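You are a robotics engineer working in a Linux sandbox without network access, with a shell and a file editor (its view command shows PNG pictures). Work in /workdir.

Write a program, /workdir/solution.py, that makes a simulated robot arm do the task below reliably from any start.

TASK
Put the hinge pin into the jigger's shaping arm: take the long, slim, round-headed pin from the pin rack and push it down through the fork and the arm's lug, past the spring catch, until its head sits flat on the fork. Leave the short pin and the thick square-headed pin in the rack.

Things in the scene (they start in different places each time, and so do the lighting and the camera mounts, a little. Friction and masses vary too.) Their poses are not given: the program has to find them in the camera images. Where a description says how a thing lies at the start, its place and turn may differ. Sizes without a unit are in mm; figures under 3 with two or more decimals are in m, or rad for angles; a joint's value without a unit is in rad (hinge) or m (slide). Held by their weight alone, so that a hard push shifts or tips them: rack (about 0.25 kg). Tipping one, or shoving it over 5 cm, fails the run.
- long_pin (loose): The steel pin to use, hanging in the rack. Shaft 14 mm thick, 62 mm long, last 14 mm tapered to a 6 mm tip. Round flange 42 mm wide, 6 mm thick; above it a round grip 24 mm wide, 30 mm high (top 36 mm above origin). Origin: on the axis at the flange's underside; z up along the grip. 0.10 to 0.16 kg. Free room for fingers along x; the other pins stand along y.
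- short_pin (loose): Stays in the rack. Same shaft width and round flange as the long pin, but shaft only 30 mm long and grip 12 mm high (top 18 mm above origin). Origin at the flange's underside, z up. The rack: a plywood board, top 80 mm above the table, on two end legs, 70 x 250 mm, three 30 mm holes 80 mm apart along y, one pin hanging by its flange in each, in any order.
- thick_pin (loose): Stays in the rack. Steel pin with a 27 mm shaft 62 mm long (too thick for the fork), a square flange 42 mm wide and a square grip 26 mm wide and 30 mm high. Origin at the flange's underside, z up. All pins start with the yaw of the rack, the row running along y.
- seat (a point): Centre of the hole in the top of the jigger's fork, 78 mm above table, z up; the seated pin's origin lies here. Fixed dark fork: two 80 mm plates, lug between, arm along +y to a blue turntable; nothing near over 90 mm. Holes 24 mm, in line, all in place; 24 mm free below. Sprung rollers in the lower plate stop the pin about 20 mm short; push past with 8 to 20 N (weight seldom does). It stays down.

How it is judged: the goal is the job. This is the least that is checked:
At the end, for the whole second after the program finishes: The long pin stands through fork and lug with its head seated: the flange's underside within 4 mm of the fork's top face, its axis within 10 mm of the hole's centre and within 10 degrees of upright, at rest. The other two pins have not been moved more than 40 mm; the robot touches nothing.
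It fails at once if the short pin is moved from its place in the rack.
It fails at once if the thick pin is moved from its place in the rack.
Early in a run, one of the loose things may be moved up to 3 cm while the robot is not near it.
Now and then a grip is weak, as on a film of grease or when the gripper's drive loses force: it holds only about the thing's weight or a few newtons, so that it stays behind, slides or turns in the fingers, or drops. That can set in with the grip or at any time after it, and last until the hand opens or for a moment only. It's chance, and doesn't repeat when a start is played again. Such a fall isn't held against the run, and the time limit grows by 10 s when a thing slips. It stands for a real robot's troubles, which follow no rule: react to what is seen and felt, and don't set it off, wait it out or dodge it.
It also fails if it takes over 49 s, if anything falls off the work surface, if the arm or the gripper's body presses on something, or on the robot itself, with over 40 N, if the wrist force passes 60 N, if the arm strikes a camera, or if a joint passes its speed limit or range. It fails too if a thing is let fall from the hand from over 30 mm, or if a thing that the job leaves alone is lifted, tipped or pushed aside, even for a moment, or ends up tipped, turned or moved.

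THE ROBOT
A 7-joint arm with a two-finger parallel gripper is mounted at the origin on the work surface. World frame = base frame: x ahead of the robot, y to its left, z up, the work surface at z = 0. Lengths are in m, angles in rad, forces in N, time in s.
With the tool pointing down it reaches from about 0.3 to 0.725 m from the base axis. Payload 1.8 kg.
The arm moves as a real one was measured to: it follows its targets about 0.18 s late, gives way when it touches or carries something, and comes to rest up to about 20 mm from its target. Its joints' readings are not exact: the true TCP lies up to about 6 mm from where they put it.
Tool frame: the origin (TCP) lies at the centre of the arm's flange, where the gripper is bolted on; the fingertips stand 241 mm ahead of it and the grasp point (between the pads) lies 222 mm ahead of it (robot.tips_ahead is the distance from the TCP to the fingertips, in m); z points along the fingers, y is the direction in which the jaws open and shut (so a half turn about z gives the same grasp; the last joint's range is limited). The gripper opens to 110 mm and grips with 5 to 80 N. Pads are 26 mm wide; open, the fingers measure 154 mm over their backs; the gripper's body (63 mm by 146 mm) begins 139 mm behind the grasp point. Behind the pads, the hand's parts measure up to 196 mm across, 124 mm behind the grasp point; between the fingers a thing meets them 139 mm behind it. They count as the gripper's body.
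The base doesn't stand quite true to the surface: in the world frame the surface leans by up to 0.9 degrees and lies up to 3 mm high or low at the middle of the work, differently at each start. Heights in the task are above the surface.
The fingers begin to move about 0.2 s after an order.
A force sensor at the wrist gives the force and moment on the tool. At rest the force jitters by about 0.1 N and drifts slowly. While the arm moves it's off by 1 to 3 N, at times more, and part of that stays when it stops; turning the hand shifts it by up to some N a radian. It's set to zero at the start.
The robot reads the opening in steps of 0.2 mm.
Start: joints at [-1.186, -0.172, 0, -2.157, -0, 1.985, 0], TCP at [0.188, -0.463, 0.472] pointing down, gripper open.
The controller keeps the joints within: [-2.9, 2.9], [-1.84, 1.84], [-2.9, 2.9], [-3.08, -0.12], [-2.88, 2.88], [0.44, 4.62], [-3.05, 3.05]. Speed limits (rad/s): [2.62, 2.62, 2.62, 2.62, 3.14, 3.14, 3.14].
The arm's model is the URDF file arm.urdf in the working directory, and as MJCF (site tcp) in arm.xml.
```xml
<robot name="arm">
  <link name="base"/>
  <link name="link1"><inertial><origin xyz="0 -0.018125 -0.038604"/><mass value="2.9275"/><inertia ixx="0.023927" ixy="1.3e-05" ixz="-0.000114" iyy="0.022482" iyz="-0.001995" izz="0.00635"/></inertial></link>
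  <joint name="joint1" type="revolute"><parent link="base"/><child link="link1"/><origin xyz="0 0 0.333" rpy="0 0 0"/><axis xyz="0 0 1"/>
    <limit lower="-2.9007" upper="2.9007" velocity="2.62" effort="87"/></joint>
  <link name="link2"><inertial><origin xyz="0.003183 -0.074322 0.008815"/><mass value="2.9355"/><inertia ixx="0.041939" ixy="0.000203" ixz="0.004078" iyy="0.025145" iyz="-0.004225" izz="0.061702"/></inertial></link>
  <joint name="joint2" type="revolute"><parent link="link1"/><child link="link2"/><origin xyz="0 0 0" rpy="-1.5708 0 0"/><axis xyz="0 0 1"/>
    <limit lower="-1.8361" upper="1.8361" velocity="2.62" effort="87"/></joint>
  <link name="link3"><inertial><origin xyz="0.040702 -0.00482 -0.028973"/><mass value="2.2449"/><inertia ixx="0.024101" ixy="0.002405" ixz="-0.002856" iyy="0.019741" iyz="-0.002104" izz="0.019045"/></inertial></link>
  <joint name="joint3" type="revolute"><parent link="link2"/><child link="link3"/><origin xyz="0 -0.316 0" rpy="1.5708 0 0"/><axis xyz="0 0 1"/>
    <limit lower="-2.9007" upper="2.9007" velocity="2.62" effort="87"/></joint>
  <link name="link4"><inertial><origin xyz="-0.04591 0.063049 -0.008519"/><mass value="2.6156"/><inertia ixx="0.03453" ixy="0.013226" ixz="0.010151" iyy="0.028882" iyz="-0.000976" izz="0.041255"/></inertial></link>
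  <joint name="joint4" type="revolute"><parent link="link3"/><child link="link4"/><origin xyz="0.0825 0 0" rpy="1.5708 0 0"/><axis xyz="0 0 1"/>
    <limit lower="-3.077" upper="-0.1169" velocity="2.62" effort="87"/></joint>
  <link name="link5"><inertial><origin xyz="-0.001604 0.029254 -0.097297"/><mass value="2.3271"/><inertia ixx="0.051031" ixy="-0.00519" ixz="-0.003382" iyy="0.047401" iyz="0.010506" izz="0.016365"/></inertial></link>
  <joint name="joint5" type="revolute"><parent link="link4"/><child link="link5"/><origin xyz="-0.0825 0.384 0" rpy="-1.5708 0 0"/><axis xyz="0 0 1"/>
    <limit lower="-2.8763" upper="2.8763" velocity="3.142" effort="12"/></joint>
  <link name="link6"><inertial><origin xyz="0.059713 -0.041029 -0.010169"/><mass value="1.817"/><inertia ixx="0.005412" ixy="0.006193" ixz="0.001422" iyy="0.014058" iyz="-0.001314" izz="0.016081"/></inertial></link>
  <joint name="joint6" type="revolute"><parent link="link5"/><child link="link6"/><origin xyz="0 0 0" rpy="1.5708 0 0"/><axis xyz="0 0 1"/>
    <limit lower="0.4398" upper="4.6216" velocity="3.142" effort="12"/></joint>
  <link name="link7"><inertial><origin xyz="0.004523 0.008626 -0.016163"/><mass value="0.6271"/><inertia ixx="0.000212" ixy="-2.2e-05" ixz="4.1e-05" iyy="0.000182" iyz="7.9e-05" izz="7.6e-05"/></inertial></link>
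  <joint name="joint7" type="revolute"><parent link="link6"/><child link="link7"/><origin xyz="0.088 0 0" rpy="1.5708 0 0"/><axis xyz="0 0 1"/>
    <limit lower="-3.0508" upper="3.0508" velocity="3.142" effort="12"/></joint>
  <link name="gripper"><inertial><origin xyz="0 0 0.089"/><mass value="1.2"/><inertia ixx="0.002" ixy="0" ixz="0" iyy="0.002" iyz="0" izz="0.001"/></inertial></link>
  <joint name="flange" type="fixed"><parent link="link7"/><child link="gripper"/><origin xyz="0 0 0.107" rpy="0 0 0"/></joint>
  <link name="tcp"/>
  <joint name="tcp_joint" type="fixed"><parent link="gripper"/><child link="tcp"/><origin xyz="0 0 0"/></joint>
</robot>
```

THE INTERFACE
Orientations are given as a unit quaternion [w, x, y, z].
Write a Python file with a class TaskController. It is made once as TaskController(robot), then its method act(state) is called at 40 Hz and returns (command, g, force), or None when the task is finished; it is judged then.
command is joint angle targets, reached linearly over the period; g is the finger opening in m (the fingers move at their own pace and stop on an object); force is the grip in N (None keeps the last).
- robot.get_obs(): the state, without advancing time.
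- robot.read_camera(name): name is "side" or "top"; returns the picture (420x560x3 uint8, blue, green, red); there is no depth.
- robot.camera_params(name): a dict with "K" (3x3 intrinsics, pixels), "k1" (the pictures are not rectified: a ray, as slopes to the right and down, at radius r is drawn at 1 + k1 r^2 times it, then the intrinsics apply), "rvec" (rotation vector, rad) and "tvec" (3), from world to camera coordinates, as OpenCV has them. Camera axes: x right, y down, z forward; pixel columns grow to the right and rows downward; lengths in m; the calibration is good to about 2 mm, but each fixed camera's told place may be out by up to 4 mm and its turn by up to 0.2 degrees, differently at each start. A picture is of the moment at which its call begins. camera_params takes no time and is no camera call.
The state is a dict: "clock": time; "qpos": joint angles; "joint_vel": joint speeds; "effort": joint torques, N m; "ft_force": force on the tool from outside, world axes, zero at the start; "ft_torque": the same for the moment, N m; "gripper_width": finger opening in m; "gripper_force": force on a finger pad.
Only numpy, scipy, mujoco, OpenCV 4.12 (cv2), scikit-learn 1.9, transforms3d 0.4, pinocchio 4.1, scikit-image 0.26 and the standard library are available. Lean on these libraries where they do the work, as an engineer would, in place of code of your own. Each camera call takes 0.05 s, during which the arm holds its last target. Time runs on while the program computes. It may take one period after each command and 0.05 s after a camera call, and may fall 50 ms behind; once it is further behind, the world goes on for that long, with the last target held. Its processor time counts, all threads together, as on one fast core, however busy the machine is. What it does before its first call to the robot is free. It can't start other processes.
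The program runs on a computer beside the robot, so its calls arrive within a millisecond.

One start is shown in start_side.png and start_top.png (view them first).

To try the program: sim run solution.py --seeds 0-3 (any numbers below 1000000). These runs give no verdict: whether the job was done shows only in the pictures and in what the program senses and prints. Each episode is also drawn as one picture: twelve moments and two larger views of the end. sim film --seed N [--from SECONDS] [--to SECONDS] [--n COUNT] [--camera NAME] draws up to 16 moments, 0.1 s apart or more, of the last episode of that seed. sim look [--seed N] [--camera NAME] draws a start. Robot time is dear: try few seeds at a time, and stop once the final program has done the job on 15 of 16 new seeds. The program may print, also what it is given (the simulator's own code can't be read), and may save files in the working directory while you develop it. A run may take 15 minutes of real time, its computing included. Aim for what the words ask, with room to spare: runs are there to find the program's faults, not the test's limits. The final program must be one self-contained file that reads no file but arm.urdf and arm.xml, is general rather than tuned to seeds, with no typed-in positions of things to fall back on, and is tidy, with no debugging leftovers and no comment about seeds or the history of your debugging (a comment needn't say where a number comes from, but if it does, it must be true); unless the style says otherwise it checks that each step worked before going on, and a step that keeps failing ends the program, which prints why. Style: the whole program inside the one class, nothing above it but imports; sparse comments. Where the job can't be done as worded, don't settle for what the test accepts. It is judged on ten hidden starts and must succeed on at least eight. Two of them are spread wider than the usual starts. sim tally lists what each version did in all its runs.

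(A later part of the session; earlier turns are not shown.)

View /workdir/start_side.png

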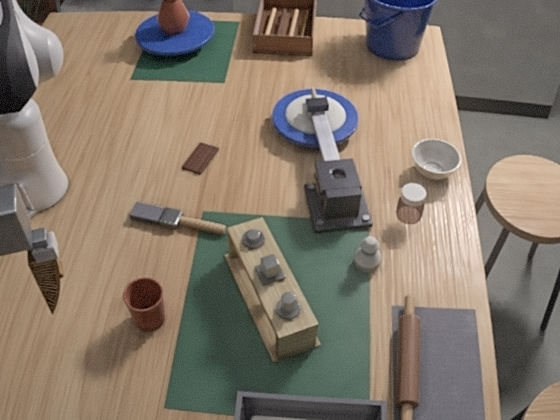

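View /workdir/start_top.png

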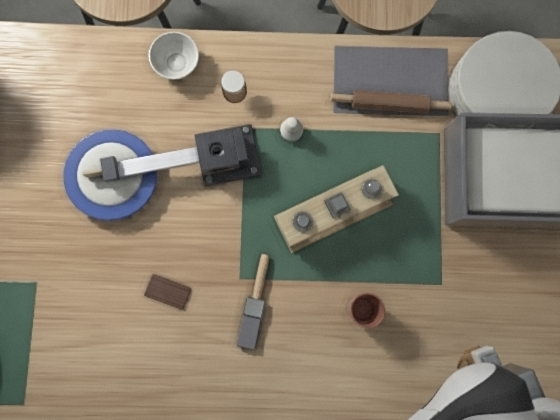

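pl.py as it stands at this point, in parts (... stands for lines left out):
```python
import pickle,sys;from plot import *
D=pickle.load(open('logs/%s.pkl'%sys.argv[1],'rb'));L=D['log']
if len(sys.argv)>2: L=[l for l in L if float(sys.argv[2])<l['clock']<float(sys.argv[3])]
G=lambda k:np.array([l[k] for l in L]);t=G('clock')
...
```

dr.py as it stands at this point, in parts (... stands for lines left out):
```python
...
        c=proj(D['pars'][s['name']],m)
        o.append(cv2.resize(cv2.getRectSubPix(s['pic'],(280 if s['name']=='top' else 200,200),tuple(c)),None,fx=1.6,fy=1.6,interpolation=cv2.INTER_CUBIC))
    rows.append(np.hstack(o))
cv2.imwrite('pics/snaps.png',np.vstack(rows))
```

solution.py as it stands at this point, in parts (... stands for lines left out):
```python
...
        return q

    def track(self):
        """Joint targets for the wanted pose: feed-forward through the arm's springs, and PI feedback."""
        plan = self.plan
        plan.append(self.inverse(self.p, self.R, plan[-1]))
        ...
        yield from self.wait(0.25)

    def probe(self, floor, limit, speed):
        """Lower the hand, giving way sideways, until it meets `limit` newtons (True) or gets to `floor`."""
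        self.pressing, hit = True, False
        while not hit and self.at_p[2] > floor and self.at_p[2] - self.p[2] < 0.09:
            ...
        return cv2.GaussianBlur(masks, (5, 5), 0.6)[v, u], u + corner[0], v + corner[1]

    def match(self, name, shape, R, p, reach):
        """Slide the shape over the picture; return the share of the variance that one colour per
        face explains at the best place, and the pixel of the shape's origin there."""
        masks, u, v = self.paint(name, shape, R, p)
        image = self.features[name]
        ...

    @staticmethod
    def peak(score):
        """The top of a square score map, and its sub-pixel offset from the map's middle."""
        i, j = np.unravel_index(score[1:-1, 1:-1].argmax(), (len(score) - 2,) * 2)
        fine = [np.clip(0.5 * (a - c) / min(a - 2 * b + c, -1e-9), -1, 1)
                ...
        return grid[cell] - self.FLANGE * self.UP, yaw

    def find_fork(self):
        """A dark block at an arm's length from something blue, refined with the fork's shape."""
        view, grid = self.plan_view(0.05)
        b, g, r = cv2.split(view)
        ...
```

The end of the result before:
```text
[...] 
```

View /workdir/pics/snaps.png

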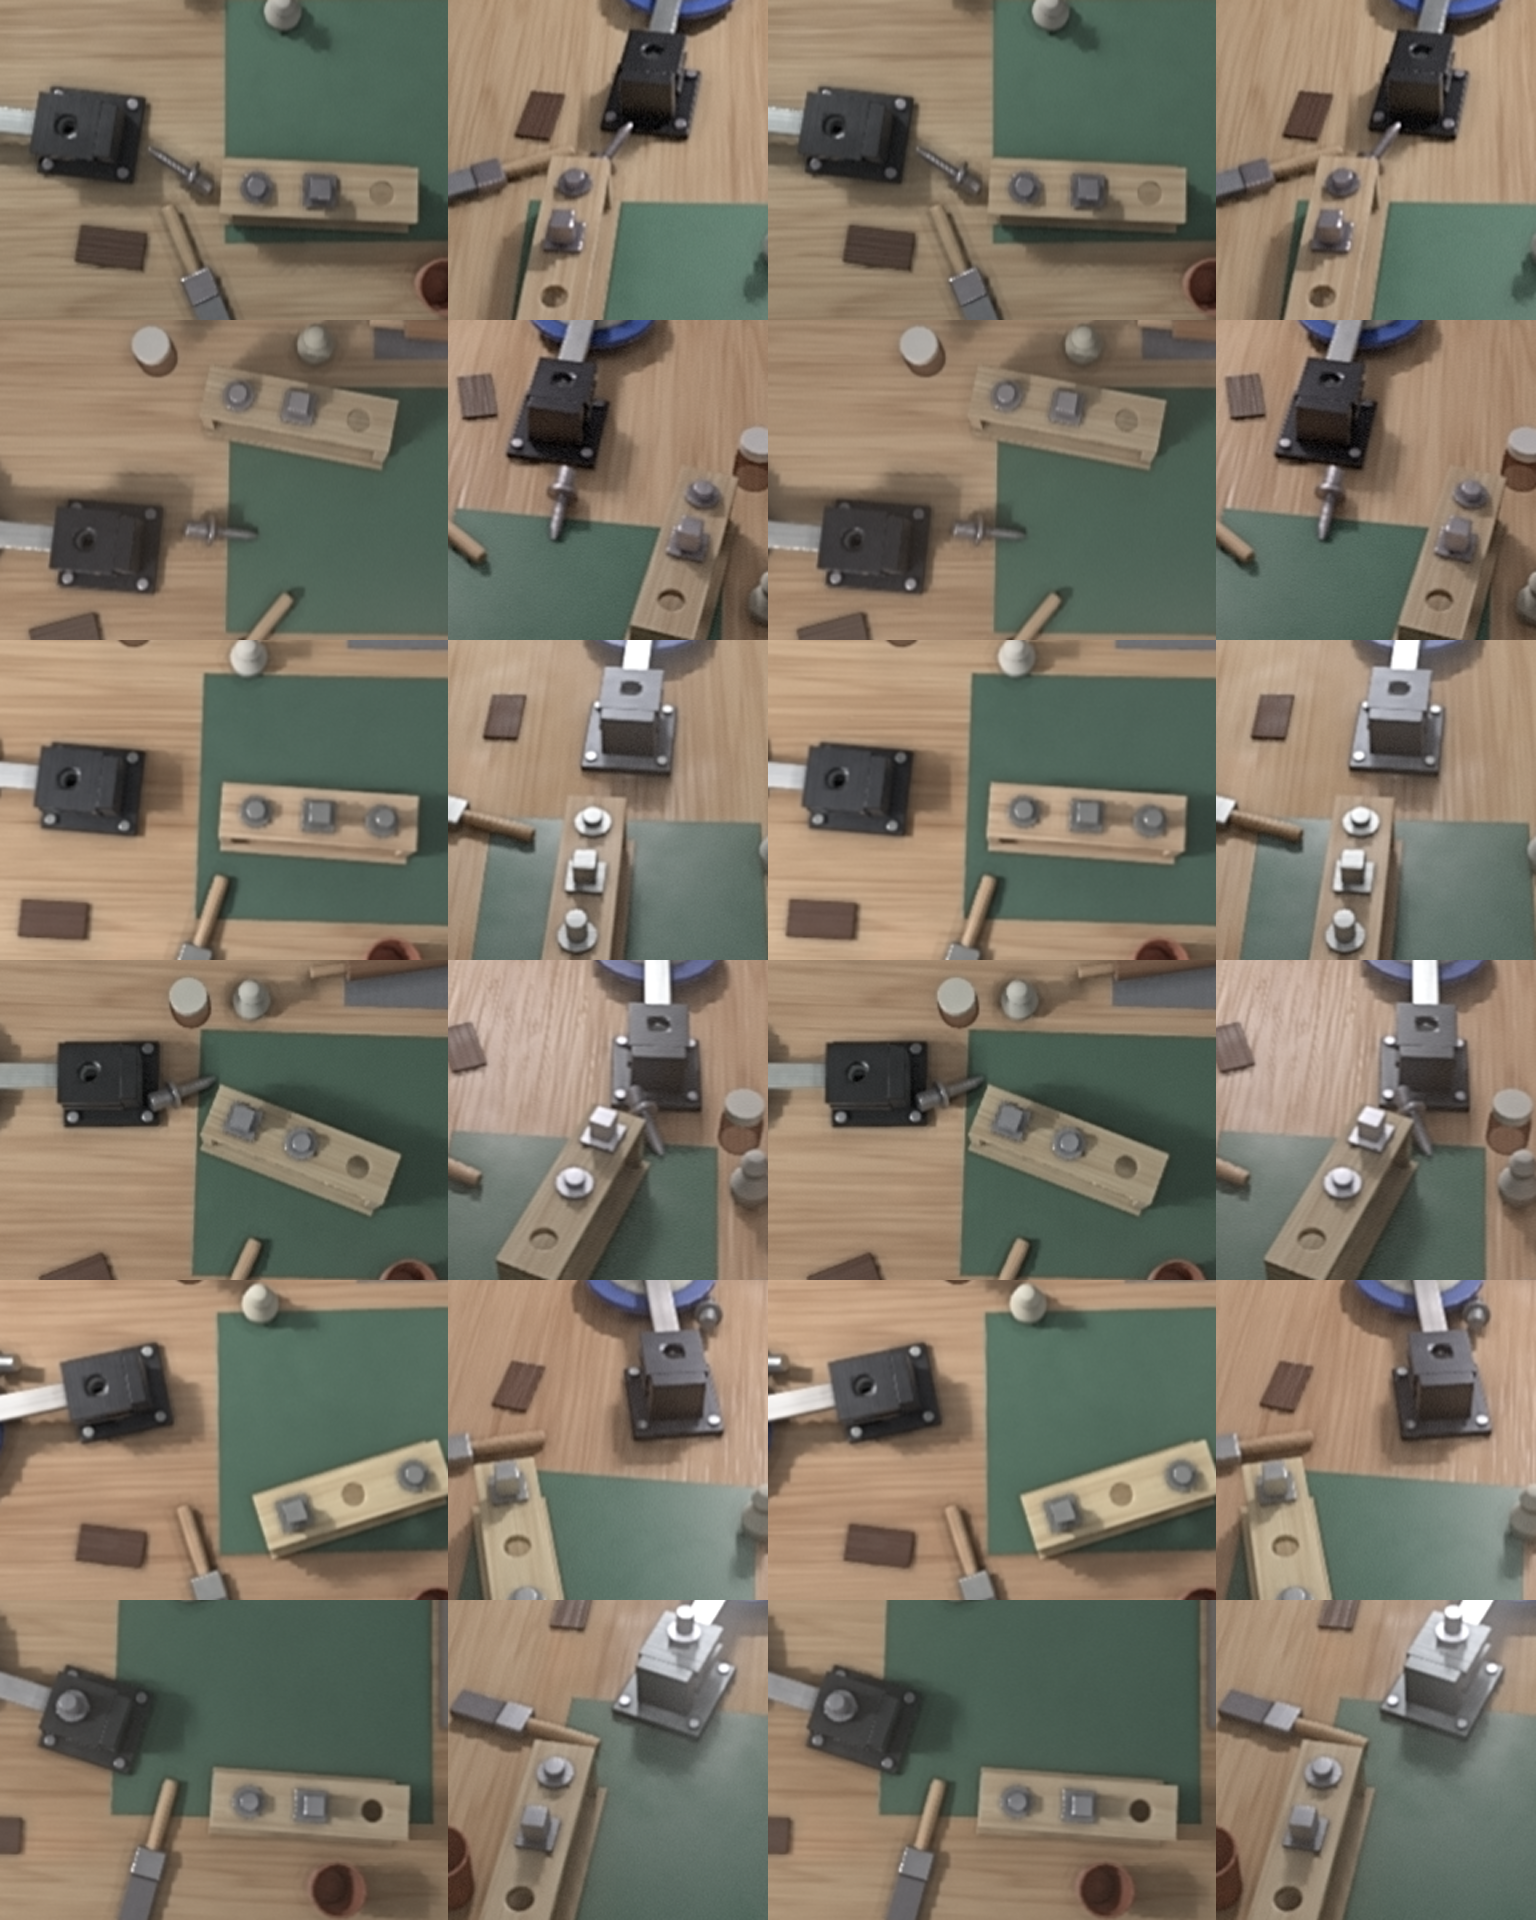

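```bash
cd /workdir; cp solution.py v1.py; cat > solution.py <<'E'
import itertools
from collections import Counter, deque

import cv2
import mujoco
import numpy as np
from scipy import linalg, optimize
from scipy.spatial.transform import Rotation


class TaskController:
    """Finds the long pin (in the rack, in the fork, or fallen) and takes it on until it is seated.

    The job is a generator that yields once per control period. A hand pose is that of the point
    between the fingertips, with z up the fingers and x along the jaws' travel. `bias` takes a
    place as the cameras give it to the same place as the joints give it.
    """

    DT = 0.025
    UP = np.array([0.0, 0.0, 1.0])
    HAND = np.array([[0.0, -1, 0], [-1, 0, 0], [0, 0, -1]])
    CELL = 0.003
    RACK_Z, SEAT_Z, PITCH = 0.080, 0.078, 0.080
    FLANGE, SHAFT, GRIP = 0.006, 0.062, 0.024
    CARRY_Z, CLUTTER_Z = 0.215, 0.095
    OPEN, NARROW = 0.060, 0.048
    SQUEEZE, PUSH = 60.0, 27.0
    COMFORT = np.array([[-2.5, -1.3, -1.5, -2.92, -2.0, 0.9, -2.8], [2.5, 1.4, 1.5, -0.45, 2.0, 3.7, 2.8]])

    # The arm as springs and dampers, in task space and in joint space, with dry friction.
    STIFFNESS = np.diag([400.0] * 3 + [15.0] * 3), np.diag([40.0, 30, 50, 25, 35, 25, 10])
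    DAMPING = np.diag([37.0] * 3 + [1.0] * 3), np.diag([4.0, 6, 5, 5, 2, 2, 1])
    FRICTION = np.array([0.7, 0.75, 0.6, 0.6, 0.4, 0.6, 0.25])

    class Setback(Exception):
        """A step went wrong; withdraw and look again."""

    class Failure(Exception):
        """The job can't go on."""

    def __init__(self, robot):
        self.robot = robot
        cv2.setNumThreads(1)
        self.model = mujoco.MjModel.from_xml_path("arm.xml")
        self.data = mujoco.MjData(self.model)
        rod, box = self.rod, self.box
        self.heads = [[rod(21, 0, 6), rod(12, 6, 36)],
                      [rod(21, 0, 6), rod(12, 6, 18)],
                      [box(42, -21, 21, 0, 6), box(26, -13, 13, 6, 36)]]
        self.whole_pin = [rod(7, -62, -48, radius0=3), rod(7, -48, 0), *self.heads[0]]
        self.fork = [box(115, -83, 44, -78, -68),
                     *[rod(7, -68, -64, x, y) for x in (-47, 47) for y in (-67, 33)],
                     box(32, 40, 90, -22, -12), box(68, -59, -40, -68, -4),
                     box(80, -40, 40, -4, 0), rod(13.5, 0, 0)]
        self.hand_points = self.sample_hand()
        self.cameras, self.pictures, self.features = {}, {}, {}
        for name in ("top", "side"):
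            c = robot.camera_params(name)
            R, t = Rotation.from_rotvec(c["rvec"]).as_matrix(), np.ravel(c["tvec"])
            self.cameras[name] = dict(K=np.array(c["K"]), k1=c["k1"], R=R, t=t, eye=-R.T @ t)
        self.command = self.guide = np.array(robot.get_obs()["qpos"])
        self.p, self.R = self.park = self.forward(self.guide)
        self.plan = deque([self.guide] * 5, 5)
        self.forces = deque(maxlen=8)
        self.trim, self.pressing, self.jaws = np.zeros(6), False, self.OPEN
        self.bias, self.order = np.zeros(3), None
        self.job = self.run()

    def act(self, state):
        self.state = state
        self.at_p, self.at_R = self.forward(state["qpos"])
        self.forces.append(np.array(state["ft_force"]))
        try:
            next(self.job)
        except StopIteration:
            return None
        except self.Failure as reason:
            print("Stopped:", reason)
            return None
        return self.track(), self.jaws, self.SQUEEZE

    # ---- the job ----

    def run(self):
        self.survey()
        tries, pushed_home, trouble = Counter(), False, None
        while True:
            place = self.locate_pin()
            if place == "fork" and pushed_home and self.pin[2] < self.seat[2] + 0.012:
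                print("The pin is seated.")
                return
            tries[place] += 1
            if tries[place] > (2 if place == "fork" else 3):
                raise self.Failure(f"too many tries; last trouble: {trouble}")
            pushed_home, trouble = False, "the pin was not seen seated"
            try:
                if place is None:
                    raise self.Setback("the long pin is not to be seen")
                if place == "fork":
                    yield from self.push_again()
                else:
                    yield from self.pick_from_rack() if place == "rack" else self.pick_fallen()
                    yield from self.insert()
                pushed_home = True
            except self.Setback as reason:
                trouble = reason
                print("Setback:", reason)
            yield from self.withdraw()

    def pick_from_rack(self):
        R = self.turn(self.rack_yaw)
        yield from self.move(self.pin + 0.11 * self.UP, R)
        yield from self.move(self.pin + 0.07 * self.UP, speed=0.15)
        yield from self.settle()
        self.look("side")
        score, mark = self.match("side", self.heads[0], R, self.pin, 8)
        if score < 0.4 or np.linalg.norm(mark - self.pin_mark) > 2:
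            raise self.Setback("the pin is no longer where it was seen")
        fingers_seen, offset = self.finger_offset()

        def aim(level, trust):
            # The side camera is sure across its line of sight; along it, only once the height is known.
            seen = self.on_level("side", mark, level) - offset
            ray = self.unit((seen - self.cameras["side"]["eye"]) * [1, 1, 0])
            return seen + (1 - trust * fingers_seen) * ray * ((self.pin - seen) @ ray)

        pin = aim(self.pin, 0.5)
        yield from self.move(pin + 0.023 * self.UP, speed=0.08)
        yield from self.straddle()
        if not (yield from self.probe(pin[2] - 0.014, 2.5, 0.02)) or self.reached[2] > pin[2] + 0.024:
            raise self.Setback("the fingertips did not find the flange")
        pin = aim(self.reached - self.FLANGE * self.UP, 0.7)
        yield from self.move(self.p + 0.0015 * self.UP)
        if np.linalg.norm((pin - self.p)[:2]) > 0.002:
            yield from self.move(np.r_[pin[:2], self.p[2]], speed=0.05)
        yield from self.grip()
        self.bias = np.r_[self.at_p[:2], pin[2]] - self.pin
        self.held_p, self.held_axis = (pin[2] - self.at_p[2]) * self.UP, self.UP
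        yield from self.lift()

    def pick_fallen(self):
        p, R = self.plan_fallen_grasp()
        self.jaws = self.NARROW
        yield from self.move(np.r_[p[:2], self.CARRY_Z], R)
        yield from self.move(np.r_[p[:2], max(p[2] + 0.04, 0.11)], speed=0.15)
        yield from self.settle()
        self.tare = self.force(8)
        yield from self.probe(p[2] + 0.025, 5.0, 0.06)
        yield from self.probe(p[2] + 0.002, 3.5, 0.025)
        if self.reached[2] > p[2] + 0.008:
            raise self.Setback("something is in the way of the fallen pin")
        yield from self.move(np.r_[p[:2], self.reached[2] - 0.001])
        yield from self.straddle()
        yield from self.grip()
        self.held_p = (self.pin + self.bias - self.at_p) @ self.at_R * [0, 1, 1]
        self.held_axis = self.unit(self.axis @ self.at_R * [0, 1, 1])
        yield from self.lift()

    def straddle(self):
        """Close gently until the pin's grip stands loosely between the fingers."""
        while self.jaws > self.GRIP + 0.005:
            self.jaws -= 0.07 * self.DT
            yield
        yield from self.wait(0.25)
        self.tare = self.force(8)

    def grip(self):
        for _ in range(3):
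            self.jaws = 0.0
            yield from self.wait(0.45)
            width = self.state["gripper_width"]
            if not 0.016 < width < self.GRIP + 0.001:
                raise self.Setback(f"the fingers closed to {1000 * width:.0f} mm, not on the pin's grip")
            if self.state["gripper_force"] > 0.7 * self.SQUEEZE:
                return
            self.jaws = self.GRIP + 0.005
            yield from self.wait(0.45)
        raise self.Setback("the grip stays weak")

    def check_hold(self):
        if self.state["gripper_width"] < 0.012:
            raise self.Setback("the pin slipped out of the fingers")

    def lift(self):
        yield from self.move(np.r_[self.p[:2], self.CARRY_Z], speed=0.15)
        self.check_hold()

    def insert(self):
        delivery = self.plan_delivery(self.R, self.held_p, self.held_axis)
        if delivery is None:
            raise self.Failure("the arm can't stand the pin over the fork")
        home, R = delivery
        yield from self.move(np.r_[home[:2], max(self.CARRY_Z, home[2] + 0.125)], R)
        self.check_hold()
        yield from self.move(home + (self.SHAFT + 0.025) * self.UP, speed=0.15)
        yield from self.settle()
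        self.tare = self.force(8)
        across, along = R[:, 0], np.cross(self.UP, R[:, 0])
        for a, b in ((0, 0), (0, 14), (0, -14), (12, 7), (-12, -7), (-12, 7), (12, -7), (0, 27), (0, -27)):
            self.check_hold()
            if a or b:
                yield from self.move(self.p + 0.008 * self.UP)
                yield from self.move(np.r_[(home + (a * across + b * along) / 1000)[:2], self.p[2]], speed=0.08)
            yield from self.probe(home[2] + self.SHAFT - 0.016, 5.0, 0.03)
            if self.reached[2] < home[2] + self.SHAFT - 0.010:
                break
        else:
            self.check_hold()
            raise self.Failure("the pin's tip does not find the hole")
        self.check_hold()
        yield from self.push(home[2])
        self.check_hold()

    def push_again(self):
        """Press a pin that already stands in the fork home by its flange."""
        flange = self.seat + self.bias + self.FLANGE * self.UP
        above = np.r_[(self.pin + self.bias)[:2], flange[2]]
        yield from self.move(above + 0.11 * self.UP, self.turn(0))
        yield from self.move(above + 0.07 * self.UP, speed=0.15)
        yield from self.settle()
        yield from self.move(above + (np.clip(self.pin[2] - self.seat[2], 0, 0.03) + 0.018) * self.UP, speed=0.08)
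        yield from self.straddle()
        yield from self.push(flange[2])

    def push(self, home_z):
        stopped = yield from self.probe(home_z - 0.015, self.PUSH, 0.035)
        short = self.reached[2] - home_z
        yield from self.wait(0.25)
        if not stopped or short > 0.008:
            raise self.Setback(f"the push ended {1000 * short:.0f} mm above the seat")

    def withdraw(self):
        self.jaws = max(self.jaws, self.NARROW)
        yield from self.wait(0.4)
        yield from self.move(np.r_[self.p[:2], max(self.p[2], self.CARRY_Z - 0.02)], speed=0.2)
        self.jaws = self.OPEN
        yield from self.move(*self.park, speed=0.4)
        yield from self.wait(0.15)
        self.look("top", "side")

    # ---- planning ----

    def sample_hand(self):
        fingers = [(s * (500 * self.NARROW + x), y, z) for z in range(0, 143, 10) for s in (-1, 1)
                   for x in np.linspace(0, min(3 + 0.5 * z, 40), 3) for y in (-13, 0, 13)]
        body = itertools.product(np.linspace(-90, 90, 10), (-32, 0, 32), np.linspace(143, 241, 6))
        wrist = itertools.product((-55, 0, 55), (-110, -55, 0, 55), (260, 300, 340))
        return np.array([*fingers, *body, *wrist]) / 1000

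    def clearance(self, p, R):
        """The hand's least distance from the rack and the jigger, and its body's from the clutter."""
        points = self.hand_points @ R.T + p - self.bias
        gaps = [points[self.hand_points[:, 2] > 0.142, 2].min() - self.table_z() - self.CLUTTER_Z]
        for origin, yaw, centre, half in (
                (self.rack, self.rack_yaw, (0, 0, -40), (40, 127, 40)),
                (self.rack, self.rack_yaw, (0, 0, 0), (21, 101, 36)),
                (self.seat, self.fork_yaw, (0, -10, -39), (40, 50, 39)),
                (self.seat, self.fork_yaw, (0, -20, -78), (58, 64, 10)),
                (self.seat, self.fork_yaw, (0, 150, -39), (16, 110, 27)),
                (self.seat, self.fork_yaw, (0, 245, -78), (80, 85, 45))):
            local = 1000 * (points - origin) @ self.turn(yaw) - centre
            gaps.append((np.abs(local) - half).max(1).min() / 1000)
        return min(gaps)

    def plan_fallen_grasp(self):
        """Lean the hand over the pin's head, so that less leaning is left for the fork."""
        headward = self.unit(self.axis * [1, 1, 0])
        across = np.cross(headward, self.UP)
        under = np.cross(self.axis, across)
        options = []
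        for lean, flip in itertools.product(np.radians([35, 25, 15, 0]), (1, -1)):
            z = np.cos(lean) * self.UP + np.sin(lean) * headward
            R = np.c_[flip * across, np.cross(z, flip * across), z]
            skew = np.arccos(z @ self.axis)
            reach = (0.012 + 0.013 * np.sin(skew)) * self.axis + 0.007 * under
            p = self.pin + self.bias + reach
            if skew < np.radians(78) and self.posture(p, R) is not None:
                options.append((min(self.clearance(p, R), 0.006), lean, flip, p, R, -reach @ R))
        for gap, _, _, p, R, held_p in sorted(options, key=lambda o: o[:3], reverse=True):
            if gap > -0.002 and self.plan_delivery(R, held_p, self.axis @ R):
                return p, R
        raise self.Failure("the fallen pin lies where the hand can't take it")

    def plan_delivery(self, R, held_p, held_axis):
        """The hand pose that seats the held pin, turned as little as will do from orientation R."""
        yaw = np.arctan2(R[1, 0], R[0, 0])
        upright = Rotation.from_euler("x", np.arctan2(held_axis[1], held_axis[2])).as_matrix()
        for spin in sorted(np.radians(np.arange(-180, 180, 15)), key=abs):
            R = self.turn(yaw + spin) @ upright
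            p = self.seat + self.bias - R @ held_p
            if self.clearance(p, R) > 0.003 and all(self.posture(p + z * self.UP, R) is not None for z in (0, 0.13)):
                return p, R
        return None

    # ---- motion ----

    @staticmethod
    def unit(v):
        return v / np.linalg.norm(v)

    @staticmethod
    def turn(yaw):
        return Rotation.from_euler("z", yaw).as_matrix()

    @staticmethod
    def between(R0, R1):
        return cv2.Rodrigues(R1 @ R0.T)[0].ravel()

    def forward(self, q):
        self.data.qpos[:] = q
        mujoco.mj_kinematics(self.model, self.data)
        R = self.data.site("tcp").xmat.reshape(3, 3)
        return self.data.site("tcp").xpos + self.robot.tips_ahead * R[:, 2], R @ self.HAND

    def jacobian(self, point):
        J = np.zeros((6, 7))
        mujoco.mj_comPos(self.model, self.data)
        mujoco.mj_jac(self.model, self.data, J[:3], J[3:], point, self.model.body("gripper").id)
        return J

    def inverse(self, p, R, q, steps=3):
        low, high = self.model.jnt_range.T
        for _ in range(steps):
            at_p, at_R = self.forward(q)
            J = self.jacobian(at_p)
            step = J.T @ np.linalg.solve(J @ J.T + 1e-4 * np.eye(6), np.r_[p - at_p, self.between(at_R, R)])
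            q = np.clip(q + step / max(1.0, np.abs(step).max() / 0.3), low + 0.05, high - 0.05)
        return q

    def posture(self, p, R):
        """Comfortable joint angles for a hand pose, or None."""
        bearing = np.arctan2(p[1], p[0])
        wrist = bearing + np.pi / 2 - np.arctan2(R[1, 0] - R[0, 1], R[0, 0] + R[1, 1])
        q = self.inverse(p, R, np.array([bearing, 0.1, 0, -2, 0, 2.1, (wrist + np.pi) % (2 * np.pi) - np.pi]), 14)
        at_p, at_R = self.forward(q)
        exact = np.linalg.norm(np.r_[p - at_p, self.between(at_R, R)]) < 1e-3
        clear_of_base = np.linalg.norm(self.data.site("tcp").xpos[:2]) > 0.28
        return q if exact and clear_of_base and np.all((self.COMFORT[0] < q) & (q < self.COMFORT[1])) else None

    def track(self):
        """Joint targets for the wanted pose: feed-forward through the arm's springs, and PI feedback."""
        plan = self.plan
        self.guide = self.inverse(self.p, self.R, self.guide)
        plan.append(self.guide)
        due_p, due_R = self.forward(plan[0])
        speed = (plan[-1] - plan[-2]) / self.DT
        acceleration = np.clip((plan[-1] - 2 * plan[-2] + plan[-3]) / self.DT ** 2, -6, 6)
        tips = self.jacobian(self.forward(self.guide)[0])
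        J = self.jacobian(self.data.site("tcp").xpos)
        K, D = (J.T @ task @ J + joint for task, joint in (self.STIFFNESS, self.DAMPING))
        torque = np.zeros(7)
        mujoco.mj_crb(self.model, self.data)
        mujoco.mj_mulM(self.model, self.data, torque, acceleration)
        torque += D @ speed + self.FRICTION * np.tanh(speed / 0.01)

        error = np.r_[due_p - self.at_p, self.between(self.at_R, due_R)]
        lead = np.zeros(6)
        if self.pressing:
            # Wound up against an obstacle, the springs are to push straight down.
            give = tips @ np.linalg.solve(K, tips[2])
            lead = min(error[2], 0) * give / give[2]
            lead[2] = error[2] = 0
        limit = np.repeat([0.03, 0.1], 3)
        self.trim = np.clip(self.trim + 2.0 * self.DT * error, -limit, limit)
        lead += self.trim + np.clip(0.4 * error, -limit, limit)
        q = self.inverse(self.p + lead[:3], cv2.Rodrigues(lead[3:])[0] @ self.R, self.guide)
        step = np.clip(q + np.linalg.solve(K, torque) - self.command, -0.055, 0.055)
        low, high = self.model.jnt_range.T
        self.command = np.clip(self.command + step, low + 0.03, high - 0.03)
        return self.command

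    def force(self, count=2):
        return np.mean(list(self.forces)[-count:], axis=0)

    def wait(self, seconds):
        for _ in range(round(seconds / self.DT)):
            yield

    def move(self, p, R=None, speed=0.3):
        """Take the fingertips along a line; a new orientation is reached by way of the joints."""
        p0, q0 = self.p, self.guide
        q1 = q0 if R is None else self.posture(p, R)
        if q1 is None:
            raise self.Failure(f"the arm can't reach {np.round(p, 3)}")
        seconds = 0.35 + max(np.linalg.norm(p - p0) / speed, np.abs(q1 - q0).max() / 1.0)
        for u in np.linspace(0, 1, int(seconds / self.DT) + 1)[1:]:
            s = u ** 3 * (10 - 15 * u + 6 * u * u)
            self.p = p0 + s * (p - p0)
            if R is not None:
                self.guide = q0 + s * (q1 - q0)
                self.R = self.forward(self.guide)[1]
            yield

    def settle(self):
        calm = 0
        for _ in range(32):
            calm = calm + 1 if np.abs(self.p - self.at_p).max() < 0.002 else 0
            if calm >= 6:
                return
            yield

    def probe(self, floor, limit, speed):
        """Lower the hand, giving way sideways, until it meets `limit` newtons (True) or gets to `floor`."""
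        self.pressing, hit = True, False
        while not hit and self.at_p[2] > floor and self.at_p[2] - self.p[2] < 0.1:
            f = self.force() - self.tare
            hit = f[2] > limit or np.linalg.norm(f[:2]) > limit + 10
            sideways = 0.0015 * (f[:2] - np.clip(f[:2], -1.5, 1.5))
            self.p = self.p + np.r_[sideways, -speed] * self.DT
            yield
        self.pressing, self.reached = False, self.at_p
        if hit or self.at_p[2] > floor:
            self.p = np.r_[self.p[:2], self.at_p[2]]
            self.guide = self.inverse(self.p, self.R, self.guide)
            self.plan.extend([self.guide] * 5)
        return hit

    # ---- finding things ----

    def survey(self):
        for _ in range(3):
            self.look("top", "side")
            score, guess, self.fork_yaw, pixels = self.find_fork()
            if score > 0.55:
                break
        else:
            raise self.Failure("the fork is not to be seen")
        # Split the difference between the seen and the stated height, and align the side camera to it.
        guess[2] = (self.triangulate(pixels, guess)[2] + self.SEAT_Z) / 2
        self.seat = self.on_level("top", pixels["top"], guess)
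        self.cameras["side"]["K"][:2, 2] += pixels["side"] - self.project("side", self.seat)
        self.first_features = dict(self.features)

    def table_z(self):
        return (self.seat[2] - self.SEAT_Z + self.rack[2] - self.RACK_Z) / 2

    def locate_pin(self):
        if self.find_in_rack():
            return "rack"
        if self.order is None:
            return None
        changes = {name: self.change(name) for name in self.cameras}
        if self.find_in_fork(changes["top"]):
            return "fork"
        return "fallen" if self.find_fallen(changes) else None

    def find_fork(self):
        """A dark block at an arm's length from something blue, refined with the fork's shape."""
        view, grid = self.plan_view(self.pictures["top"], 0.05)
        b, g, r = cv2.split(view)
        total = b + g + r + 20
        grey = np.clip(1.5 - 20 * np.ptp(view, axis=2) / total, 0, 1)
        dark = cv2.blur(grey * np.clip(1 - total / np.median(total), 0, 0.6), (33, 33))
        blue = 0.2 + cv2.blur(((b - r) / total > 0.1).astype("f"), (61, 61)).clip(0) ** 0.25
        _, yaw, cell = self.best_yaw(lambda a: dark * self.shifted(blue, 0.245 * self.turn(a)[:, 1]), 180)
        p = np.r_[(grid[cell] + 0.02 * self.turn(yaw)[:, 1])[:2], self.SEAT_Z]
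        for step, reach in ((8, 12), (3, 4), (1, 2)):
            _, pixel, yaw = max(((*self.match("top", self.fork, self.turn(a), p, reach), a)
                                 for a in yaw + np.radians(step) * np.arange(-2, 3)), key=lambda fit: fit[0])
            p = self.on_level("top", pixel, p)
        score, pixels = self.match_both(self.fork, self.turn(yaw), p, 10)
        return score, p, yaw, pixels

    def find_in_rack(self):
        """Three grey spots in a row on wood, which must fit the three pins' heads."""
        warm, grid = self.plan_view(self.features["top"][..., 1], self.RACK_Z + self.FLANGE)
        warm = cv2.GaussianBlur(warm, (0, 0), 1)
        inside = cv2.dilate(warm, cv2.getStructuringElement(cv2.MORPH_ELLIPSE, (7, 7)))
        around = np.sort([self.shifted(warm, 0.029 * self.turn(a)[:, 0]) for a in np.arange(12) * np.pi / 6], 0)[3]
        spot = cv2.GaussianBlur(cv2.dilate(around - inside, np.ones((3, 3))), (0, 0), 1)

        def row(yaw):
            step = self.PITCH * self.turn(yaw)[:, 1]
            return np.minimum(spot, np.minimum(self.shifted(spot, step), self.shifted(spot, -step)))

        strength, yaw, cell = self.best_yaw(row, 90)
        R = self.turn(yaw)
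        slots = [grid[cell] - self.FLANGE * self.UP + k * self.PITCH * R[:, 1] for k in (-1, 0, 1)]
        fits = [[self.match_both(head, R, slot, 9) for slot in slots] for head in self.heads]
        scores = {order: [fit[i][0] for fit, i in zip(fits, order)] for order in itertools.permutations(range(3))}
        second, order = sorted(scores, key=lambda o: sum(scores[o]))[-2:]
        sure = min(scores[order]) > 0.7 and sum(scores[order]) > sum(scores[second]) + 0.1
        if strength < 0.025 or not sure or self.order not in (None, order):
            return False
        pixels = [fit[i][1] for fit, i in zip(fits, order)]
        pins = [self.on_level("top", u["top"], self.triangulate(u, slots[1])) for u in pixels]
        line = pins[order.index(2)] - pins[order.index(0)]
        self.order, self.rack, self.rack_yaw = order, np.mean(pins, 0), np.arctan2(-line[0], line[1])
        self.pin, self.pin_mark = pins[0], pixels[0]["side"]
        self.first_features = dict(self.features)
        return True

    def change(self, name):
        difference = cv2.GaussianBlur(self.features[name] - self.first_features[name], (0, 0), 0.7)
        return np.clip((np.linalg.norm(difference, axis=2) - 0.02) / 0.03, 0, 1)

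    def find_in_fork(self, change):
        view, grid = self.plan_view(change, self.seat[2] + 0.02)
        if view.ravel()[np.linalg.norm((grid - self.seat)[:, :2], axis=1) < 0.018].mean() < 0.4:
            return False
        R = self.turn(self.fork_yaw)
        plate = self.fork[-2]

        def fit(name, height, xy):
            shift = (np.r_[xy, self.seat[2] + height] - self.seat) @ R
            shape = [plate, *(solid + shift for solid in self.heads[0])]
            return self.match(name, shape, R, self.seat, 1)[0]

        pixel = self.match("top", self.heads[0], R, self.seat + 0.01 * self.UP, 6)[1]
        places = [self.on_level("top", pixel, self.seat + h * self.UP) for h in np.arange(0, 0.031, 0.005)]
        self.pin = max(places, key=lambda p: fit("side", p[2] - self.seat[2], p[:2]))
        return np.linalg.norm((self.pin - self.seat)[:2]) < 0.012

    def find_fallen(self, changes):
        """Fit the whole pin, lying, to what has changed since it left the rack."""
        for name, change in changes.items():
            self.features[name] = np.dstack([self.features[name], 0.12 * change])
        view, grid = self.plan_view(changes["top"], self.table_z() + 0.021)
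        heat = cv2.GaussianBlur(view, (0, 0), 3).ravel()

        def pose(yaw, rise):
            return self.turn(yaw) @ Rotation.from_euler("y", 90 - rise, degrees=True).as_matrix()

        def best(poses, p, reach):
            return max(((*self.match("top", self.whole_pin, pose(*o), p, reach), o) for o in poses),
                       key=lambda fit: fit[0])

        found = []
        for _ in range(3):
            p = grid[heat.argmax()]
            heat[np.linalg.norm(grid - p, axis=1) < 0.06] = 0
            found.append((*best([(a, 0) for a in np.radians(np.arange(0, 360, 15))], p, 8), p))
        _, pixel, (yaw, _), p = max(found, key=lambda fit: fit[0])
        p = self.on_level("top", pixel, p)
        fits = []
        for rise in (-17, -8, 0, 8, 16, 25):
            score, pixel, o = best([(yaw + a, rise) for a in np.radians(np.arange(-10, 11, 2.5))], p, 3)
            for support in (0, self.SEAT_Z):
                place = self.on_level("top", pixel, p + support * self.UP)
                side = self.match("side", self.whole_pin, pose(*o), place, 2)[0]
                likely = 0.04 * (rise in (-17, 16)) + 0.15 * (support == 0)
                fits.append((score + side + likely, score, place, pose(*o)[:, 2]))
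        _, score, self.pin, self.axis = max(fits, key=lambda fit: fit[0])
        return score > 0.35

    def finger_offset(self):
        """Whether the side camera sees the amber fingers, and how far from where the joints put them."""
        b, g, r = cv2.split(self.pictures["side"])
        total = b + g + r + 20
        amber = (g - b) / total
        lattice = (np.clip((amber - np.median(amber) - 0.01) / 0.02, 0, 1)
                   * np.clip((1 - total / np.median(total)) / 0.3, 0, 1))
        lattice = cv2.morphologyEx(lattice, cv2.MORPH_CLOSE, np.ones((3, 3)))
        tips = self.project("side", self.at_p)
        corner = np.round(tips) - 60
        half = 500 * self.state["gripper_width"] + 1
        profile = ((3, 9, 0), (20, 10, 35), (30, 11, 65), (36, 12, 100))
        masks = np.zeros((2, 320, 480), "f")
        for (mask, rings), s in itertools.product(zip(masks, (profile, profile[:3])), (-1, 1)):
            points = np.array([(s * (half + x), y, z) for a, w, z in rings for x, y in ((0, -w), (a, -w), (a, w))])
            outline = (self.project("side", points / 1000 @ self.at_R.T + self.at_p) - corner) * 4 + 1.5
            cv2.fillConvexPoly(mask, cv2.convexHull(np.round(outline).astype("i4")), 1)
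        whole, lower = (cv2.resize(mask, (120, 80), interpolation=cv2.INTER_AREA) for mask in masks)
        template = (2 * whole - 1) * cv2.dilate(lower, np.ones((7, 7)))
        window = cv2.getRectSubPix(lattice, (140, 100), tuple(corner + [59.5, 39.5]))
        score, shift = self.peak(cv2.matchTemplate(window - 0.5, template, cv2.TM_CCORR) / np.abs(template).sum())
        if score < 0.25:
            return False, np.zeros(3)
        return True, self.on_level("side", tips + shift, self.at_p) - self.at_p

    # ---- pictures ----

    @staticmethod
    def rod(radius, z0, z1, x=0, y=0, radius0=None):
        """A solid as its two end outlines; sizes in mm."""
        a = np.linspace(0, 2 * np.pi, 20, endpoint=False)
        return np.array([np.c_[x + r * np.cos(a), y + r * np.sin(a), np.full(20, z)]
                         for r, z in ((radius0 or radius, z0), (radius, z1))]) / 1000

    @staticmethod
    def box(width, y0, y1, z0, z1):
        w = width / 2
        return np.array([[(-w, y0, z), (w, y0, z), (w, y1, z), (-w, y1, z)] for z in (z0, z1)]) / 1000

    def look(self, *names):
        for name in names:
            picture = np.mean([self.robot.read_camera(name) for _ in range(2)], axis=0, dtype="f")
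            b, g, r = cv2.split(picture)
            total = b + g + r + 20
            self.pictures[name] = picture
            self.features[name] = cv2.merge([0.08 * np.log(total), (r - b) / total, (g - (r + b) / 2) / total])

    def project(self, name, points):
        c = self.cameras[name]
        q = points @ c["R"].T + c["t"]
        u = q[..., :2] / q[..., 2:]
        u = u * (1 + c["k1"] * (u ** 2).sum(-1, keepdims=True))
        return u @ c["K"][:2, :2].T + c["K"][:2, 2]

    def on_level(self, name, pixel, guess):
        fit = optimize.least_squares(lambda xy: self.project(name, np.r_[xy, guess[2]]) - pixel, guess[:2])
        return np.r_[fit.x, guess[2]]

    def triangulate(self, pixels, guess):
        return optimize.least_squares(
            lambda p: np.concatenate([self.project(name, p) - u for name, u in pixels.items()]), guess).x

    def plan_view(self, image, z):
        """An image from the top camera, resampled on a level grid over the arm's workspace."""
        x, y = np.meshgrid(np.arange(0.2, 0.82, self.CELL), np.arange(-0.6, 0.6, self.CELL), indexing="ij")
        grid = np.dstack([x, y, np.full_like(x, z)])
        view = cv2.remap(image, self.project("top", grid).astype("f"), None, cv2.INTER_LINEAR,
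                         borderValue=cv2.mean(image))
        return view, grid.reshape(-1, 3)

    def shifted(self, view, offset):
        M = np.float32([[1, 0, -offset[1] / self.CELL], [0, 1, -offset[0] / self.CELL]])
        return cv2.warpAffine(view, M, view.shape[::-1], borderMode=cv2.BORDER_REPLICATE)

    @staticmethod
    def best_yaw(response, span):
        views = ((response(yaw), yaw) for yaw in np.radians(np.arange(-span, span, 3)))
        return max((view.max(), yaw, view.argmax()) for view, yaw in views)

    def paint(self, name, shape, R, p, rim=4):
        """Soft masks of the background and of each solid's side and end, and the pixels they cover."""
        outlines = [self.project(name, solid @ R.T + p) for solid in shape]
        points = np.vstack([o.reshape(-1, 2) for o in outlines])
        corner = np.floor(points.min(0)).astype(int) - rim - 2
        size = np.ceil(points.max(0)).astype(int) + rim + 3 - corner
        labels = np.zeros(size[::-1] * 4, "u1")
        above = (self.cameras[name]["eye"] - p) @ R[:, 2] > 0
        for i, o in list(enumerate(outlines))[::1 if above else -1]:
            o = np.round(((o - corner) * 4 + 1.5) * 16).astype("i4")
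            cv2.fillConvexPoly(labels, cv2.convexHull(o.reshape(-1, 2)), 2 * i + 1, shift=4)
            cv2.fillConvexPoly(labels, o[int(above)], 2 * i + 2, shift=4)
        masks = np.dstack([cv2.resize((labels == i).astype("f"), tuple(size), interpolation=cv2.INTER_AREA)
                           for i in range(2 * len(shape) + 1)])
        disc = cv2.getStructuringElement(cv2.MORPH_ELLIPSE, (2 * rim + 1, 2 * rim + 1))
        v, u = np.nonzero(cv2.dilate((masks[..., 0] < 0.5).astype("u1"), disc))
        return cv2.GaussianBlur(masks, (5, 5), 0.6)[v, u], u + corner[0], v + corner[1]

    def match(self, name, shape, R, p, reach):
        """Slide the shape over the picture; return the share of the variance that one colour per
        face explains at the best place, and the pixel of the shape's origin there."""
        masks, u, v = self.paint(name, shape, R, p)
        height, width, depth = self.features[name].shape
        k = np.arange(-reach, reach + 1)
        rows = np.clip(v[:, None, None] + k[:, None], 0, height - 1)
        columns = np.clip(u[:, None, None] + k, 0, width - 1)
        x = self.features[name].reshape(-1, depth).take(rows * width + columns, axis=0).reshape(len(u), -1)
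        x -= x.mean(0)
        explained, total = (np.einsum("ij,ij->j", a, a).reshape(len(k), len(k), depth).sum(2)
                            for a in (linalg.orth(masks, 1e-3).T @ x, x))
        score, shift = self.peak(explained / (total + 5e-5 * len(u)))
        return score, self.project(name, p) + shift

    def match_both(self, shape, R, p, reach):
        found = {name: self.match(name, shape, R, p, reach) for name in self.cameras}
        return (np.mean([-np.log(1 - score) for score, _ in found.values()]),
                {name: pixel for name, (_, pixel) in found.items()})

    @staticmethod
    def peak(score):
        """The top of a square score map, and its sub-pixel offset from the map's middle."""
        i, j = np.unravel_index(score[1:-1, 1:-1].argmax(), (len(score) - 2,) * 2)
        fine = [np.clip(0.5 * (a - c) / min(a - 2 * b + c, -1e-9), -1, 1)
                for a, b, c in (score[i + 1, j:j + 3], score[i:i + 3, j + 1])]
        return float(score[i + 1, j + 1]), np.array([j, i]) + 1 - len(score) // 2 + fine
E
cat > t9.py <<'E'
import pickle,cv2,numpy as np,sys,time,glob
from solution import TaskController as T
np.set_printoptions(precision=4,suppress=True,linewidth=200)
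class Rb:
    tips_ahead=.2413
    def __init__(s,p): s.p=p; s.im={}
    def camera_params(s,n): return s.p[n]
    def read_camera(s,n): return s.im[n]
    def get_obs(s): return dict(qpos=[-1.186,-.172,0,-2.157,0,1.985,0])
keep={}
def tr(fr,ev,arg):
    if fr.f_code.co_name in ('find_in_rack','find_fallen','find_in_fork','survey'):
        def loc(fr,ev,arg):
            if ev=='return': keep[fr.f_code.co_name]=dict(fr.f_locals)
            return loc
        return loc
def draw(c):
    o=[]
    for n in ('top','side'):
        u=np.round(c.project(n,c.pin))-40;im=cv2.resize(cv2.getRectSubPix(c.pictures[n],(80,80),tuple(u+39.5)),None,fx=3.5,fy=3.5,interpolation=cv2.INTER_CUBIC);im=(255*np.clip(im/255,0,1)**.75).astype('u1')
        z=getattr(c,'axis',c.UP);x=c.unit(np.cross(z,[.01,.01,1]));R=np.c_[x,np.cross(z,x),z]
        for b in c.whole_pin:
            q=(c.project(n,b.reshape(-1,3)@R.T+c.pin)-u+.5)*3.5-.5;cv2.polylines(im,[cv2.convexHull(np.round(q).astype('i4'))],True,(0,0,255))
        o.append(im)
    return np.hstack(o)
if __name__=='__main__':
  out=[]
  for tag in sys.argv[1:]:
    D=pickle.load(open('logs/%s.pkl'%tag,'rb'));rb=Rb(D['pars']);c=T(rb)
    rb.im={s['name']:s['pic'] for s in D['snaps'][:2]};sys.settrace(tr);c.survey();a=c.locate_pin();k=keep['find_in_rack']
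    print(tag,a,c.pin,c.seat,'fork %.2f'%keep['survey']['score'],'rack %.3f'%k['strength'],np.array(k['scores'][k['order']]))
    rb.im={s['name']:s['pic'] for s in D['snaps']};c.look('top','side');keep.clear();t=time.time();a=c.locate_pin();k=keep['find_in_rack']
    print('   ',a,'%.2fs'%(time.time()-t),'rack %.3f'%k['strength'],np.array(k['scores'][k['order']]),c.pin-c.seat if a=='fork' else c.pin)
    if 'find_fallen' in keep:
        k=keep['find_fallen'];print('    found',[round(f[0],2) for f in k['found']],'score %.2f'%k['score'],np.array([f[0] for f in k['fits']]).reshape(-1,2).T.round(2).tolist(),c.axis)
    sys.settrace(None)
    if a=='fallen':
        t=time.time()
        try:
            p,R=c.plan_fallen_grasp();print('    grasp',p,'lean',np.degrees(np.arccos(R[2,2])).round(),'gap',round(c.clearance(p,R),4),c.posture(p,R).round(2),'%.2fs'%(time.time()-t))
            p2,R2=c.plan_delivery(R,(c.pin-p)@R,c.axis@R);print('    deliver',R2[:,2],c.posture(p2,R2).round(2))
        except c.Failure as e: print('   ',e)
    out.append(draw(c))
  while len(out)%3: out.append(out[0]*0)
  cv2.imwrite('pics/snaps.png',np.vstack([np.hstack(out[i:i+3]) for i in range(0,len(out),3)]))
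E
OMP_NUM_THREADS=1 python3 t9.py 0.3573 0.3984 0.3366 0.3855 0.3689 0.3966 0.3637 0.3544 0.3634
```

View /workdir/pics/snaps.png

```text
0.3573 rack [ 0.4373 -0.2346  0.0746] [0.5302 0.1677 0.08  ] fork 1.33 rack 0.076 [1.6265 1.9104 1.4425]
    fallen 0.39s rack 0.039 [0.4291 1.9086 0.4664] [0.4705 0.0171 0.02  ]
    found [0.54, 0.5, 0.54] score 0.57 [[1.17, 1.13, 1.09, 0.98, 0.96, 0.83], [0.87, 0.86, 0.89, 0.89, 0.92, 0.85]] [-0.5138 -0.8065 -0.2924]
    the fallen pin lies where the hand can't take it
0.3984 rack [ 0.6544 -0.2054  0.0802] [0.494  0.1432 0.0808] fork 1.37 rack 0.063 [1.5415 1.7937 1.4462]
    fallen 0.36s rack 0.032 [0.6211 0.8334 0.8551] [ 0.6634 -0.2021  0.1003]
    found [0.54, 0.61, 0.56] score 0.64 [[0.89, 0.86, 0.9, 0.93, 1.01, 1.01], [1.07, 1.03, 1.09, 1.11, 1.1, 1.02]] [-0.9305 -0.3387  0.1392]
    the fallen pin lies where the hand can't take it
0.3366 rack [ 0.505  -0.2703  0.0785] [0.5498 0.1303 0.082 ] fork 1.54 rack 0.069 [1.7547 1.9301 1.6523]
    rack 0.10s rack 0.069 [1.7812 1.9173 1.6484] [ 0.5043 -0.2706  0.0786]
0.3855 rack [ 0.5246 -0.2449  0.077 ] [0.6373 0.1045 0.0766] fork 1.39 rack 0.070 [1.9001 1.9502 1.5874]
    fallen 0.35s rack 0.027 [0.4169 0.38   0.4603] [ 0.531  -0.2431  0.0188]
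    found [0.52, 0.55, 0.46] score 0.60 [[1.19, 1.14, 1.11, 1.09, 1.18, 1.15], [1.15, 1.1, 1.06, 1.06, 1.16, 1.17]] [ 0.1661 -0.9418 -0.2924]
    the fallen pin lies where the hand can't take it
0.3689 rack [ 0.4564 -0.2063  0.082 ] [0.6069 0.1241 0.0796] fork 1.53 rack 0.072 [1.6017 1.7917 1.2561]
    fallen 0.35s rack 0.024 [0.4819 0.443  0.5733] [ 0.4648 -0.2189  0.1004]
    found [0.54, 0.47, 0.57] score 0.56 [[1.08, 0.97, 1.0, 1.02, 1.06, 1.07], [1.16, 1.05, 1.1, 1.09, 1.07, 1.0]] [-0.6147  0.7326 -0.2924]
    the fallen pin lies where the hand can't take it
0.3966 rack [ 0.3954 -0.3709  0.0825] [0.5154 0.0105 0.0843] fork 0.92 rack 0.068 [1.7474 1.8751 1.5521]
    fork 0.13s rack 0.052 [0.4869 1.8672 1.5364] [0.0036 0.007  0.005 ]
0.3637 rack [ 0.4469 -0.0989  0.0717] [0.6402 0.1256 0.0703] fork 1.39 rack 0.067 [1.5194 1.7832 1.4855]
    fork 0.13s rack 0.004 [0.3528 0.3437 0.3713] [ 0.0013 -0.0005  0.    ]
0.3544 rack [ 0.5525 -0.2749  0.0772] [0.5975 0.1437 0.0806] fork 1.57 rack 0.060 [1.6568 1.7988 1.5319]
    fork 0.12s rack 0.022 [0.3024 2.1282 1.2731] [ 0.0001 -0.0052  0.    ]
0.3634 rack [ 0.5371 -0.2907  0.0784] [0.4398 0.1232 0.0809] fork 1.49 rack 0.055 [1.8058 1.8394 1.5521]
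    fork 0.12s rack 0.044 [0.4637 0.3844 0.4883] [ 0.0002 -0.0042  0.    ]
```

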